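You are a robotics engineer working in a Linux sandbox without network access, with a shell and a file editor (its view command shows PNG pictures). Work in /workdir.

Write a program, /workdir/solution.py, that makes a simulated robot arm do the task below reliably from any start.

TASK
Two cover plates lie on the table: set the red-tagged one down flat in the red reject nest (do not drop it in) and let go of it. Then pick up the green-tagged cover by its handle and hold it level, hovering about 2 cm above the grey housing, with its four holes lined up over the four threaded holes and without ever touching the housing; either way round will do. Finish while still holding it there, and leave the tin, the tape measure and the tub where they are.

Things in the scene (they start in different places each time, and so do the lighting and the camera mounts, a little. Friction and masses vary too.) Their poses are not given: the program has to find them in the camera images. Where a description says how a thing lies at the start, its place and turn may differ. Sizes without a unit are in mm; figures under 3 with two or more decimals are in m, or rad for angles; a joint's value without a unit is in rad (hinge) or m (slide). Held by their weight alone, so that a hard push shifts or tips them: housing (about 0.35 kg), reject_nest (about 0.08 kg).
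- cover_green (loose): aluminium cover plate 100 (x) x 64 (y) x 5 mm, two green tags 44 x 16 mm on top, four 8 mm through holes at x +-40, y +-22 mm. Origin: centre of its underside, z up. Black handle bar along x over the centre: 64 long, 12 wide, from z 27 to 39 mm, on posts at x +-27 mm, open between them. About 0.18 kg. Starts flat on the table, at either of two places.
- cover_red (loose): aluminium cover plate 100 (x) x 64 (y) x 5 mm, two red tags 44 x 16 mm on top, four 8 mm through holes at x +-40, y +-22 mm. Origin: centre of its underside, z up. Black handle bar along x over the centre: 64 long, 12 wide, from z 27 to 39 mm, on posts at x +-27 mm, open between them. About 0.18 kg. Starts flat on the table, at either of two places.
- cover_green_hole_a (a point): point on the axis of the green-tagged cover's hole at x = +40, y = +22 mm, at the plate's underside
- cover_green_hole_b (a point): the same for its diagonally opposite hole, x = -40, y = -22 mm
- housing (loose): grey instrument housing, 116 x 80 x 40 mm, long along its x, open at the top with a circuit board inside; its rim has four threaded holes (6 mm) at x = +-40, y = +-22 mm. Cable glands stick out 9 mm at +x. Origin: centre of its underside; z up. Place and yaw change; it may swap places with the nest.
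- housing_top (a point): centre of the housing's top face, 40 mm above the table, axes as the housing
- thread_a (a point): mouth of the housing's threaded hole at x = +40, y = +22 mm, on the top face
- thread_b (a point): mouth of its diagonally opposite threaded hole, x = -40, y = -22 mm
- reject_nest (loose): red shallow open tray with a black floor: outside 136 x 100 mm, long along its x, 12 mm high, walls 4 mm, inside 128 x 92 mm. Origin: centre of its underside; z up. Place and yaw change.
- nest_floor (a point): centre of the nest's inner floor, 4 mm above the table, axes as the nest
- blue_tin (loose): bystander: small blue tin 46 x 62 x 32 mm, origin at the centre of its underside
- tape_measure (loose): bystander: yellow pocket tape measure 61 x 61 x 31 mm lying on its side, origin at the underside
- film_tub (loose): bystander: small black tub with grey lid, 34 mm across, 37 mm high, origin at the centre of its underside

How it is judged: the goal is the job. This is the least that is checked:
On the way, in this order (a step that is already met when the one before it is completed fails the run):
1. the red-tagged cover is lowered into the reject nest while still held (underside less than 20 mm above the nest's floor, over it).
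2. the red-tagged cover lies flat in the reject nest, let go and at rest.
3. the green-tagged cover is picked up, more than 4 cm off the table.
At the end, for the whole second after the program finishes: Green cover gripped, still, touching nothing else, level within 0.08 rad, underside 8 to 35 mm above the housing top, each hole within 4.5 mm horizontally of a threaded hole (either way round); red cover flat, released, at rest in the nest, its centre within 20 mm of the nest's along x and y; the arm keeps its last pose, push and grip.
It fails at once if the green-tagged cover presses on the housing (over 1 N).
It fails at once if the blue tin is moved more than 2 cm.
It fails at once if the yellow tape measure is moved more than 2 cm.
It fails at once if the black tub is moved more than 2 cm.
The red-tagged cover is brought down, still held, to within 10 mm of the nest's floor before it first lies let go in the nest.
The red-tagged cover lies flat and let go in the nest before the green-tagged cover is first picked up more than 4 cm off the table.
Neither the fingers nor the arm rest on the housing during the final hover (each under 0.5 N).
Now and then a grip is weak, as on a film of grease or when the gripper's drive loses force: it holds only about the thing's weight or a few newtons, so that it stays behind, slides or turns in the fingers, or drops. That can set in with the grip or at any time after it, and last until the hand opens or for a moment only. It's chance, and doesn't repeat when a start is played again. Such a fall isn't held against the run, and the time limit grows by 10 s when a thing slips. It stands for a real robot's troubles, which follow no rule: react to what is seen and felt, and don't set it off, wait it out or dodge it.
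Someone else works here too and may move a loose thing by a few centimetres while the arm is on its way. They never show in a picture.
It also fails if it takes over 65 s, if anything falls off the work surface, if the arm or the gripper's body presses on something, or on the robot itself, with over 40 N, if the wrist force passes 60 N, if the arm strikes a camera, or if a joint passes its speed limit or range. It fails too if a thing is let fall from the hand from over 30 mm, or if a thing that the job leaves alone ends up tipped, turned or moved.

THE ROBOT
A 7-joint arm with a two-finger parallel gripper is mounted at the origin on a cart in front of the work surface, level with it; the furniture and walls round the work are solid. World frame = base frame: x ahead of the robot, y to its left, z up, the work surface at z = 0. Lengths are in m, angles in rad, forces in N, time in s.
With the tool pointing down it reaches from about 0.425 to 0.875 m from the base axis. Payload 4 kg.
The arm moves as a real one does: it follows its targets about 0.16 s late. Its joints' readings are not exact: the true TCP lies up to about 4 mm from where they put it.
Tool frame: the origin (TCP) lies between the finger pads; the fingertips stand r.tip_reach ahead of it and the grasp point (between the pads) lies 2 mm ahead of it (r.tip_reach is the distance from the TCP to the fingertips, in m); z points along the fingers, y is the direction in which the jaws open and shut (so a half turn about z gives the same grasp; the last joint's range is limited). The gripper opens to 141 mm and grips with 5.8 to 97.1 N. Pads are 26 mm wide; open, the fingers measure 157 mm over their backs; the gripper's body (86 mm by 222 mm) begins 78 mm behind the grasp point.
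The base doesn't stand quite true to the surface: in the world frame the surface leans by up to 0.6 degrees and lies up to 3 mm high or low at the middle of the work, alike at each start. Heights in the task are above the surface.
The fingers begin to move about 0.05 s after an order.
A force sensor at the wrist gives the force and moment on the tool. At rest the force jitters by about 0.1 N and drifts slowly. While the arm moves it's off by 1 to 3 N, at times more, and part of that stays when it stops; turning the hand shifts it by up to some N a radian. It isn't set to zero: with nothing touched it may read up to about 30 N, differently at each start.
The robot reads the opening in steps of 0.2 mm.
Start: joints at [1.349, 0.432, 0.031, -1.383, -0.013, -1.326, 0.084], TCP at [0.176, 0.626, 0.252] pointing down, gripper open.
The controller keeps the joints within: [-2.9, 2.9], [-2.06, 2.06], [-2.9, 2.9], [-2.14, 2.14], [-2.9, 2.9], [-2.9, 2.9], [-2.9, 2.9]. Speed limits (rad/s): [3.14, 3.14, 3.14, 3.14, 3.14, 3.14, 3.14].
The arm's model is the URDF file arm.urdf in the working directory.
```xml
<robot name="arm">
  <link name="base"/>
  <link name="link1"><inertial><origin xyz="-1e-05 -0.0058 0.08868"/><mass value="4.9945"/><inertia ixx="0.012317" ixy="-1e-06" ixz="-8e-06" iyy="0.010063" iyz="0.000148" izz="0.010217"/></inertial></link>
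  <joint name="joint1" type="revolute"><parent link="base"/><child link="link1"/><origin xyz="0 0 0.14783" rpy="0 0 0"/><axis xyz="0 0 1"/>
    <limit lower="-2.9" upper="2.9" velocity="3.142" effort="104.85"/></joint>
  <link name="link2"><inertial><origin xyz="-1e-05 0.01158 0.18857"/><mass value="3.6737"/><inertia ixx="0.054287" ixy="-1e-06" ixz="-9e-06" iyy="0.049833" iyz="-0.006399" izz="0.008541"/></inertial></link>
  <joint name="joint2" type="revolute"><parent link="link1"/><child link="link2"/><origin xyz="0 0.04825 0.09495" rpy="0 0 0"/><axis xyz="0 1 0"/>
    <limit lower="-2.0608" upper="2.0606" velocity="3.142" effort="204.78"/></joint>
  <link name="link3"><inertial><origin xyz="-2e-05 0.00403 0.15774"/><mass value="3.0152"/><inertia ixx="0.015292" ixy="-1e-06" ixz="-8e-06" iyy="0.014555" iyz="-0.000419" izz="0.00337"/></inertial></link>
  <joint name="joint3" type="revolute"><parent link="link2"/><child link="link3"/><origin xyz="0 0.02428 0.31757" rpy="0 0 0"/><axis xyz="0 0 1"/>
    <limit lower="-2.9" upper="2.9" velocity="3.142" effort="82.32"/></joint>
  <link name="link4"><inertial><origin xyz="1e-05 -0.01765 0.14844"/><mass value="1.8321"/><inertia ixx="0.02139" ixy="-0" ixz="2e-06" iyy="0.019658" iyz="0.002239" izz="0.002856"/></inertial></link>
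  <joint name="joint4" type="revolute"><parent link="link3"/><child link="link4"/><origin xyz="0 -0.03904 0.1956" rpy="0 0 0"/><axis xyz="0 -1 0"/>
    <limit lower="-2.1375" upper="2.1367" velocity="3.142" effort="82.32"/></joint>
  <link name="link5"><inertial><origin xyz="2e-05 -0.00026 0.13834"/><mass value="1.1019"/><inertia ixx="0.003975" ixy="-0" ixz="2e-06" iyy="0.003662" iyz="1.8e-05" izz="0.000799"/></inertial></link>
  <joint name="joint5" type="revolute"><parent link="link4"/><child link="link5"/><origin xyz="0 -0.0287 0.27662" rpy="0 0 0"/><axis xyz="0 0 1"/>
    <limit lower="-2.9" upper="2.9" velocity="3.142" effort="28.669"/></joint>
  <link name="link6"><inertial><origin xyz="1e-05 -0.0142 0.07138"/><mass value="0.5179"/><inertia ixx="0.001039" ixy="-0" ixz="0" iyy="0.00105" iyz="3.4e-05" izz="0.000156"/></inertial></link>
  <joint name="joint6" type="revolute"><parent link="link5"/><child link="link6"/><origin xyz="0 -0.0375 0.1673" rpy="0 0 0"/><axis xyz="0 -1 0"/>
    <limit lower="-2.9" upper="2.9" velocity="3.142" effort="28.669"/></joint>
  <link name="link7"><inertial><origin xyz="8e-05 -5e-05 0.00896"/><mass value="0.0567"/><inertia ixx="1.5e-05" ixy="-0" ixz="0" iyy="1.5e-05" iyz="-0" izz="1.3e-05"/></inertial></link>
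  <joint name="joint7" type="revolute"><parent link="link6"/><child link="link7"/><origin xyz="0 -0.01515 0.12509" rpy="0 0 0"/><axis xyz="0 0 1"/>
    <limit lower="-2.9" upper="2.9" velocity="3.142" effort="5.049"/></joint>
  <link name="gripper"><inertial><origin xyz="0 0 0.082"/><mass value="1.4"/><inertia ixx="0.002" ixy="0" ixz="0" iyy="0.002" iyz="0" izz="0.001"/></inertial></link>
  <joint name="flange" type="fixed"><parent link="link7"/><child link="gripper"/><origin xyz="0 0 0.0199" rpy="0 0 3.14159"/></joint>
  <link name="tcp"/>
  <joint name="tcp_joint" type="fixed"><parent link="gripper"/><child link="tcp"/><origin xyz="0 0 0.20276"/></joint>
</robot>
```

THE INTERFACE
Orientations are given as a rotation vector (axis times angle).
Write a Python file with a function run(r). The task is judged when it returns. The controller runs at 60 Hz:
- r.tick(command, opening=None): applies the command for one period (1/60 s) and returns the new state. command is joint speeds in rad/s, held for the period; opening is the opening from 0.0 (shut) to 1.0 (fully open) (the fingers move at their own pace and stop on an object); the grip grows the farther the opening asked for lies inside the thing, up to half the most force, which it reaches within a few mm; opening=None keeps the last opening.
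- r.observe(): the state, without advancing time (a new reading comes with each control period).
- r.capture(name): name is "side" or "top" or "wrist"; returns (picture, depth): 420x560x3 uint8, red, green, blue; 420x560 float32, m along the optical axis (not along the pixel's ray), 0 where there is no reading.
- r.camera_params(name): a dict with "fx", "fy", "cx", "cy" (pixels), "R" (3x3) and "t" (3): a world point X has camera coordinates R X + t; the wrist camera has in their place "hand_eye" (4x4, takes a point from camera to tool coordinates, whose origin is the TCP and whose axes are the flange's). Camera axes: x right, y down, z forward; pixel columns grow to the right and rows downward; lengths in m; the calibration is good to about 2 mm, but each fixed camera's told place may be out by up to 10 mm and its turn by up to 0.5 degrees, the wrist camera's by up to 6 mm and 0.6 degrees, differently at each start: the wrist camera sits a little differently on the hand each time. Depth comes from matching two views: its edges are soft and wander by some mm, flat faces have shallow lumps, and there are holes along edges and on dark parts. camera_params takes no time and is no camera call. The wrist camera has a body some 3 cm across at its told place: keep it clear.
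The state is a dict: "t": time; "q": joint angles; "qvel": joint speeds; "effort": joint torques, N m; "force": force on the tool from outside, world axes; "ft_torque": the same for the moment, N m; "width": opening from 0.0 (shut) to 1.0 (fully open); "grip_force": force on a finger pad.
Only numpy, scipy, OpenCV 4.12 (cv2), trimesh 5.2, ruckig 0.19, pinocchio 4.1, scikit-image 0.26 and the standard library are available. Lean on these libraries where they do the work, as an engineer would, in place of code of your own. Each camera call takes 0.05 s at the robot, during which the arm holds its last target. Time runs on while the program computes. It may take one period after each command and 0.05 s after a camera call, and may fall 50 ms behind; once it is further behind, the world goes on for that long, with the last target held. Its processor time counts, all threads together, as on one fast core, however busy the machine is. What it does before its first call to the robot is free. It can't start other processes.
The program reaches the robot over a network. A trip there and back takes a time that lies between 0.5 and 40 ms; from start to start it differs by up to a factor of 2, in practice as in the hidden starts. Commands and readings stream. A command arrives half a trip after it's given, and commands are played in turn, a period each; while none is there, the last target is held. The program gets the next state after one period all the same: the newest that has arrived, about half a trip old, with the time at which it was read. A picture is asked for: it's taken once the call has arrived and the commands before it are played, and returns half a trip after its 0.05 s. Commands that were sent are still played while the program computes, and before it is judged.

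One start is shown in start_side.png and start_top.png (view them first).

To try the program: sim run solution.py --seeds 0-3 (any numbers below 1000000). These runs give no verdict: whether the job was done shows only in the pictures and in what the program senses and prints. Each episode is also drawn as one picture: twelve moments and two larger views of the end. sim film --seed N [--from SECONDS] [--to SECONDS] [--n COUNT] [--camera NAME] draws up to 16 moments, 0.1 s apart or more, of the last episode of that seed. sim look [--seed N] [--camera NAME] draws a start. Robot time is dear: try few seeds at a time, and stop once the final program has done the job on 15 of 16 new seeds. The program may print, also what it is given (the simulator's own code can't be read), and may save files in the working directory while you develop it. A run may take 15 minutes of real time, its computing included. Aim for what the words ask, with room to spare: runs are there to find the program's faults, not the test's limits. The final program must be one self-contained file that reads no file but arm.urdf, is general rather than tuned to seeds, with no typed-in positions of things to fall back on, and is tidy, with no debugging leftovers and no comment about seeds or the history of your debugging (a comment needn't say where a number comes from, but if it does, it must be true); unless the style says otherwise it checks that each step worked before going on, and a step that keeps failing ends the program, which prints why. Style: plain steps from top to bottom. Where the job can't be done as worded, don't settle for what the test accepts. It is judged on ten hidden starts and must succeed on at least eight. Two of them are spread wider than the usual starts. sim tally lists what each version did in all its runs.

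View /workdir/start_side.png

View /workdir/start_top.png

```bash
cd /workdir; ls -la; sim --help; sim run --help; sim look --help; sim film --help; nproc; python -V; cat arm.urdf | tail -20
```

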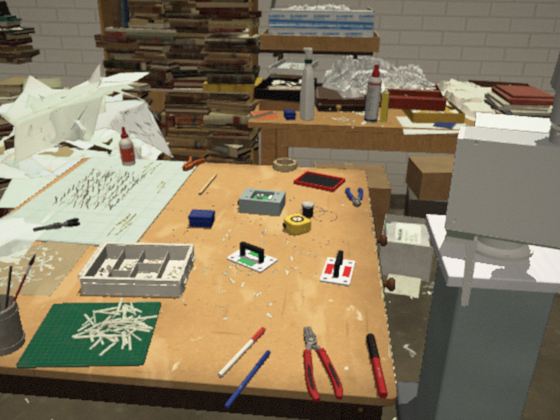

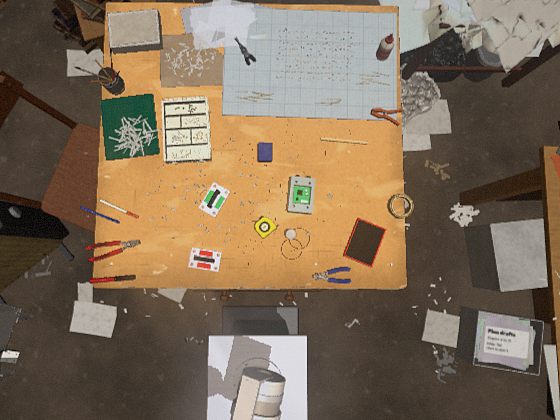

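```text
total 812
drwxr-xr-x  3 agent agent   4096 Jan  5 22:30 .
drwxr-xr-x 23 root  root    4096 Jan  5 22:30 ..
-rw-r--r--  1 agent agent   3473 Jan  1  1970 arm.urdf
drwxr-xr-x  2 agent agent   4096 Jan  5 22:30 pics
-rw-r--r--  1 agent agent 382403 Jan  1  1970 start_side.png
-rw-r--r--  1 agent agent 428914 Jan  1  1970 start_top.png
usage: sim [-h] {run,look,film,tally} ...

positional arguments:
  {run,look,film,tally}

options:
  -h, --help            show this help message and exit
usage: sim run [-h] [--seeds SEEDS] [--film] program

positional arguments:
  program

options:
  -h, --help     show this help message and exit
  --seeds SEEDS
  --film
usage: sim look [-h] [--seed SEED] [--camera CAMERA]

options:
  -h, --help       show this help message and exit
  --seed SEED
  --camera CAMERA
usage: sim film [-h] [--seed SEED] [--from START] [--to STOP] [--n N]
                [--camera CAMERA]

options:
  -h, --help       show this help message and exit
  --seed SEED
  --from START
  --to STOP
  --n N
  --camera CAMERA
4
Python 3.13.15
  <link name="link3"><inertial><origin xyz="-2e-05 0.00403 0.15774"/><mass value="3.0152"/><inertia ixx="0.015292" ixy="-1e-06" ixz="-8e-06" iyy="0.014555" iyz="-0.000419" izz="0.00337"/></inertial></link>
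  <joint name="joint3" type="revolute"><parent link="link2"/><child link="link3"/><origin xyz="0 0.02428 0.31757" rpy="0 0 0"/><axis xyz="0 0 1"/>
    <limit lower="-2.9" upper="2.9" velocity="3.142" effort="82.32"/></joint>
  <link name="link4"><inertial><origin xyz="1e-05 -0.01765 0.14844"/><mass value="1.8321"/><inertia ixx="0.02139" ixy="-0" ixz="2e-06" iyy="0.019658" iyz="0.002239" izz="0.002856"/></inertial></link>
  <joint name="joint4" type="revolute"><parent link="link3"/><child link="link4"/><origin xyz="0 -0.03904 0.1956" rpy="0 0 0"/><axis xyz="0 -1 0"/>
    <limit lower="-2.1375" upper="2.1367" velocity="3.142" effort="82.32"/></joint>
  <link name="link5"><inertial><origin xyz="2e-05 -0.00026 0.13834"/><mass value="1.1019"/><inertia ixx="0.003975" ixy="-0" ixz="2e-06" iyy="0.003662" iyz="1.8e-05" izz="0.000799"/></inertial></link>
  <joint name="joint5" type="revolute"><parent link="link4"/><child link="link5"/><origin xyz="0 -0.0287 0.27662" rpy="0 0 0"/><axis xyz="0 0 1"/>
    <limit lower="-2.9" upper="2.9" velocity="3.142" effort="28.669"/></joint>
  <link name="link6"><inertial><origin xyz="1e-05 -0.0142 0.07138"/><mass value="0.5179"/><inertia ixx="0.001039" ixy="-0" ixz="0" iyy="0.00105" iyz="3.4e-05" izz="0.000156"/></inertial></link>
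  <joint name="joint6" type="revolute"><parent link="link5"/><child link="link6"/><origin xyz="0 -0.0375 0.1673" rpy="0 0 0"/><axis xyz="0 -1 0"/>
    <limit lower="-2.9" upper="2.9" velocity="3.142" effort="28.669"/></joint>
  <link name="link7"><inertial><origin xyz="8e-05 -5e-05 0.00896"/><mass value="0.0567"/><inertia ixx="1.5e-05" ixy="-0" ixz="0" iyy="1.5e-05" iyz="-0" izz="1.3e-05"/></inertial></link>
  <joint name="joint7" type="revolute"><parent link="link6"/><child link="link7"/><origin xyz="0 -0.01515 0.12509" rpy="0 0 0"/><axis xyz="0 0 1"/>
    <limit lower="-2.9" upper="2.9" velocity="3.142" effort="5.049"/></joint>
  <link name="gripper"><inertial><origin xyz="0 0 0.082"/><mass value="1.4"/><inertia ixx="0.002" ixy="0" ixz="0" iyy="0.002" iyz="0" izz="0.001"/></inertial></link>
  <joint name="flange" type="fixed"><parent link="link7"/><child link="gripper"/><origin xyz="0 0 0.0199" rpy="0 0 3.14159"/></joint>
  <link name="tcp"/>
  <joint name="tcp_joint" type="fixed"><parent link="gripper"/><child link="tcp"/><origin xyz="0 0 0.20276"/></joint>
</robot>
```

```bash
cd /workdir; mkdir -p dev; cat > dev/p0.py <<'E'
import numpy as np, pickle, time
def run(r):
    s=r.observe(); print(s); print(r.tip_reach, [a for a in dir(r) if a[0]!='_'])
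    d={'s':s}
    for n in ('top','side','wrist'):
        p=r.camera_params(n); print(n,p); d[n]=(r.capture(n),p)
    pickle.dump(d,open('/workdir/dev/s_%d.pkl'%(time.time()*1000),'wb'))
E
sim run dev/p0.py --seeds 0; for s in 1 2 3 4 5 6; do sim look --seed $s --camera top; done; sim look --seed 0 --camera wrist; ls dev pics
```

```text
seed 0: ran (1.45 s)
  peaks (forces smoothed over 0.04 s; joint_speed as a share of its limit): {'wrist_N': 0.01, 'joint_speed': 0.0}
  printed:
    {'t': 0.0, 'q': array([ 1.34576962,  0.43251008,  0.03427835, -1.38814556, -0.01322677,
           -1.32374622,  0.08542408]), 'qvel': array([-7.48580270e-04, -6.69392766e-04, -6.45317283e-04,  1.53826530e-04,
            1.21987236e-04,  5.08673264e-04, -9.66666285e-05]), 'effort': array([-1.12841921e-01, -4.41817304e+01, -1.82407118e+00,  1.47197822e+01,
           -1.59248963e+00, -1.46653311e-01,  2.14109953e-02]), 'force': array([ 2.8613207 ,  5.20100076, -8.69263715]), 'ft_torque': array([ 0.13040031, -0.17180314, -0.06172222]), 'grip_force': 0.0, 'width': 1.0006831767719897}
    0.014 ['IKError', 'camera_params', 'capture', 'observe', 'tick', 'tip_reach']
    top {'fx': 420.2190207246963, 'fy': 420.2190207246963, 'cx': 271.3336347314619, 'cy': 210.10309369136175, 'R': array([[-1.77604164e-04, -9.99996561e-01,  2.61659273e-03],
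           [-9.95836037e-01, -6.16704618e-05, -9.11624014e-02],
           [ 9.11622493e-02, -2.62188815e-03, -9.95832601e-01]]), 't': array([-0.02382791,  0.55380218,  1.3243688 ])}
    side {'fx': 515.7696692529024, 'fy': 515.7696692529024, 'cx': 280.9299836055538, 'cy': 202.0182336749914, 'R': array([[-0.99546059, -0.09417776, -0.01373913],
           [-0.02524439,  0.40045949, -0.91596666],
           [ 0.09176565, -0.91146187, -0.4010191 ]]), 't': array([0.52393627, 0.08342087, 1.25813973])}
    wrist {'fx': 330.6964515997435, 'fy': 330.6964515997435, 'cx': 276.14603744444474, 'cy': 207.97711013291035, 'hand_eye': array([[-1.32452639e-03, -9.71188468e-01, -2.38309056e-01,
             7.37333680e-02],
           [ 9.99998261e-01, -9.73502396e-04, -1.59066465e-03,
             2.17738519e-02],
           [ 1.31284072e-03, -2.38310749e-01,  9.71188068e-01,
            -1.81933704e-01],
           [ 0.00000000e+00,  0.00000000e+00,  0.00000000e+00,
             1.00000000e+00]])}
1 run
picture: /workdir/pics/look_1.png
picture: /workdir/pics/look_2.png
picture: /workdir/pics/look_3.png
picture: /workdir/pics/look_4.png
picture: /workdir/pics/look_5.png
picture: /workdir/pics/look_6.png
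picture: /workdir/pics/look_7.png
dev:
p0.py
s_1799188425982.pkl

pics:
look_1.png
look_2.png
look_3.png
look_4.png
look_5.png
look_6.png
look_7.png
```

```bash
cd /workdir; python -c "
import cv2,numpy as np
im=[cv2.imread(f'pics/look_{i}.png') for i in range(1,7)]
print(im[0].shape)
im=[cv2.resize(i[60:330,80:440],None,fx=1.7,fy=1.7,interpolation=cv2.INTER_CUBIC) for i in im]
cv2.imwrite('dev/m.png',np.vstack([np.hstack(im[:3]),np.hstack(im[3:])]))"
```

View /workdir/dev/m.png

View /workdir/pics/look_7.png

```text
(420, 560, 3)
```

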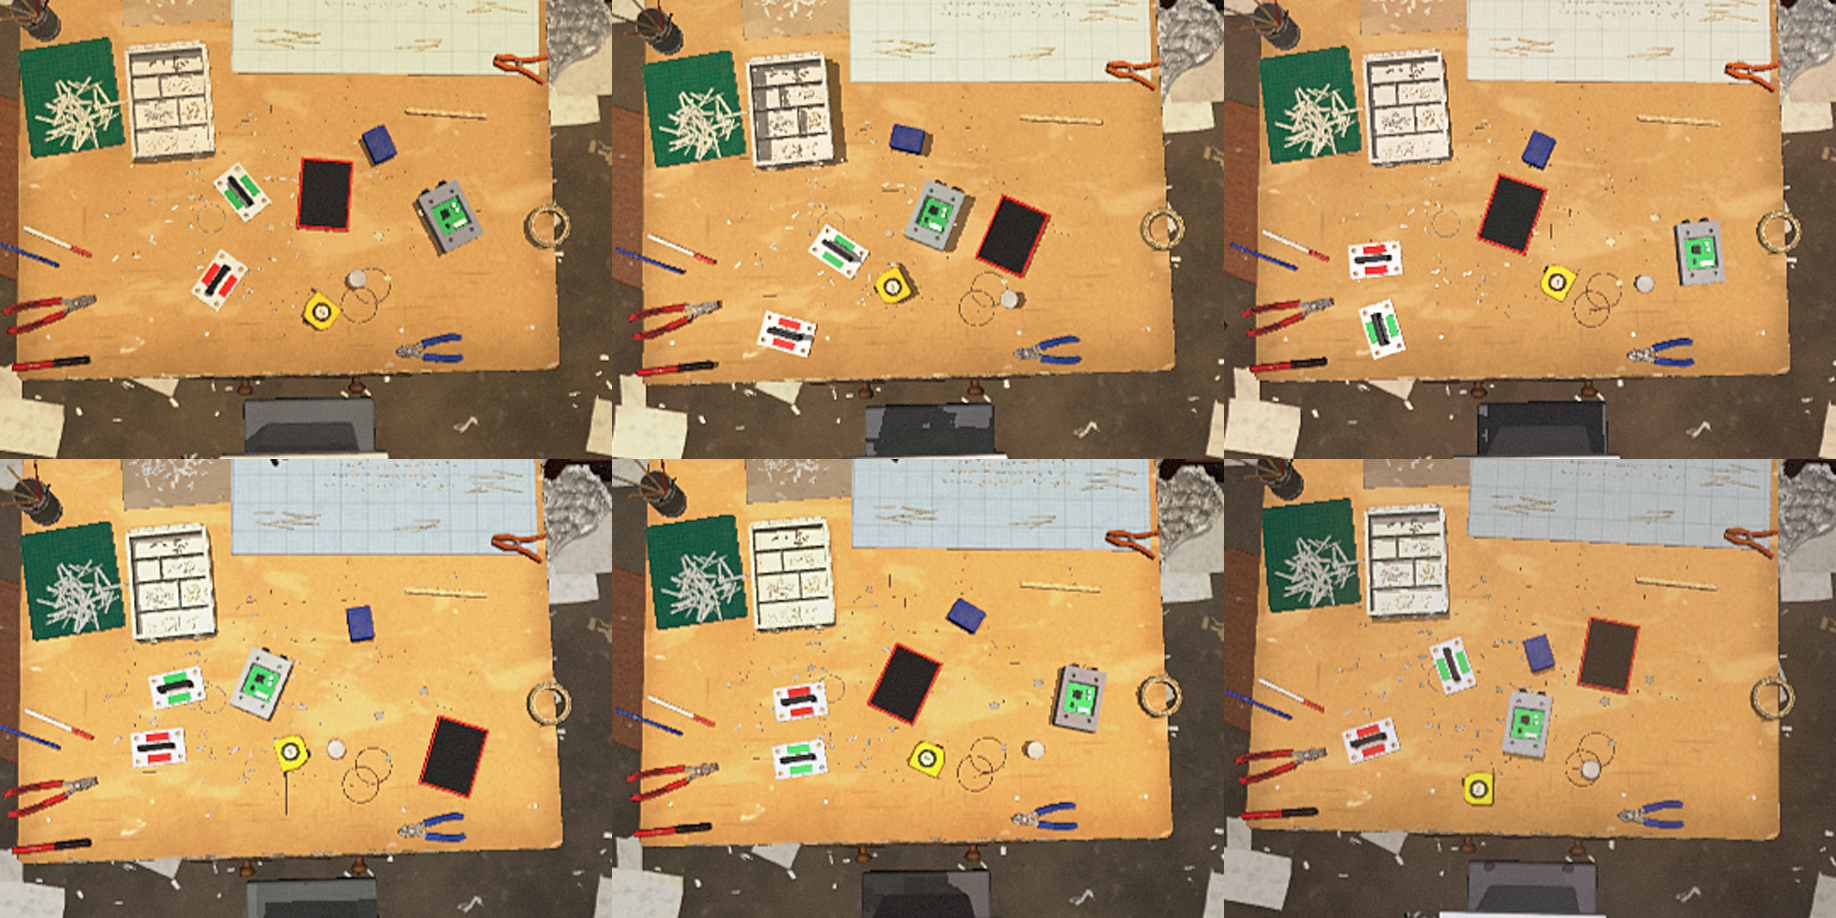

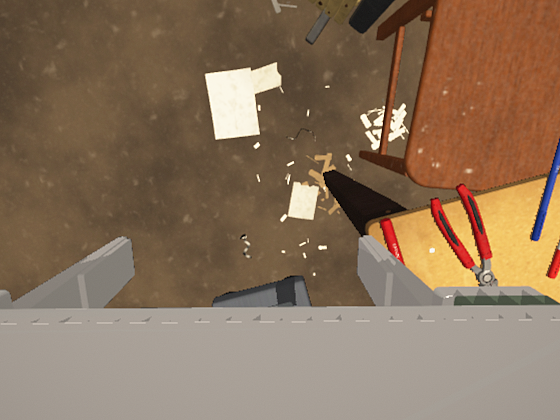

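```bash
cd /workdir; cat > dev/a.py <<'E'
import pickle,glob,numpy as np,cv2,pinocchio as pin
d=pickle.load(open(glob.glob('dev/s_*.pkl')[0],'rb'))
(im,D),p=d['top']
v,u=np.mgrid[:420,:560]
P=np.dstack([(u-p['cx'])/p['fx']*D,(v-p['cy'])/p['fy']*D,D]); W=(P-p['t'])@p['R']
z=np.clip((W[...,2]+.02)/.08,0,1);c=cv2.applyColorMap((z*255).astype('u1'),cv2.COLORMAP_TURBO);c[D==0]=0
f=lambda i:cv2.resize(i[110:310,110:420],None,fx=3,fy=3,interpolation=cv2.INTER_NEAREST)
cv2.imwrite('dev/m.png',np.hstack([f(im[...,::-1]),f(c)]))
for a in [(280,100),(280,400),(120,110),(120,395),(160,190)]: print(W[a])
for n in('top','side'): p=d[n][1];print(-p['R'].T@p['t'])
m=pin.buildModelFromUrdf('arm.urdf');da=m.createData();pin.framesForwardKinematics(m,da,d['s']['q']);print(da.oMf[m.getFrameId('tcp')])
E
python dev/a.py
```

View /workdir/dev/m.png

```text
[0.33148917 0.52013079 0.01915448]
[ 0.33043142 -0.43601504  0.00960327]
[0.85395007 0.50918247 0.01231655]
[ 0.85501953 -0.433804    0.01082055]
[0.71843229 0.2413213  0.0189888 ]
[ 0.4307595  -0.02032133  1.36939791]
[0.4082098  1.16268286 0.58814723]
  R =
   0.272559    0.962137  -0.0020056
   0.962135   -0.272563 -0.00221981
-0.00268242 -0.00132463   -0.999996
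  p = 0.176097 0.624459 0.250233
```

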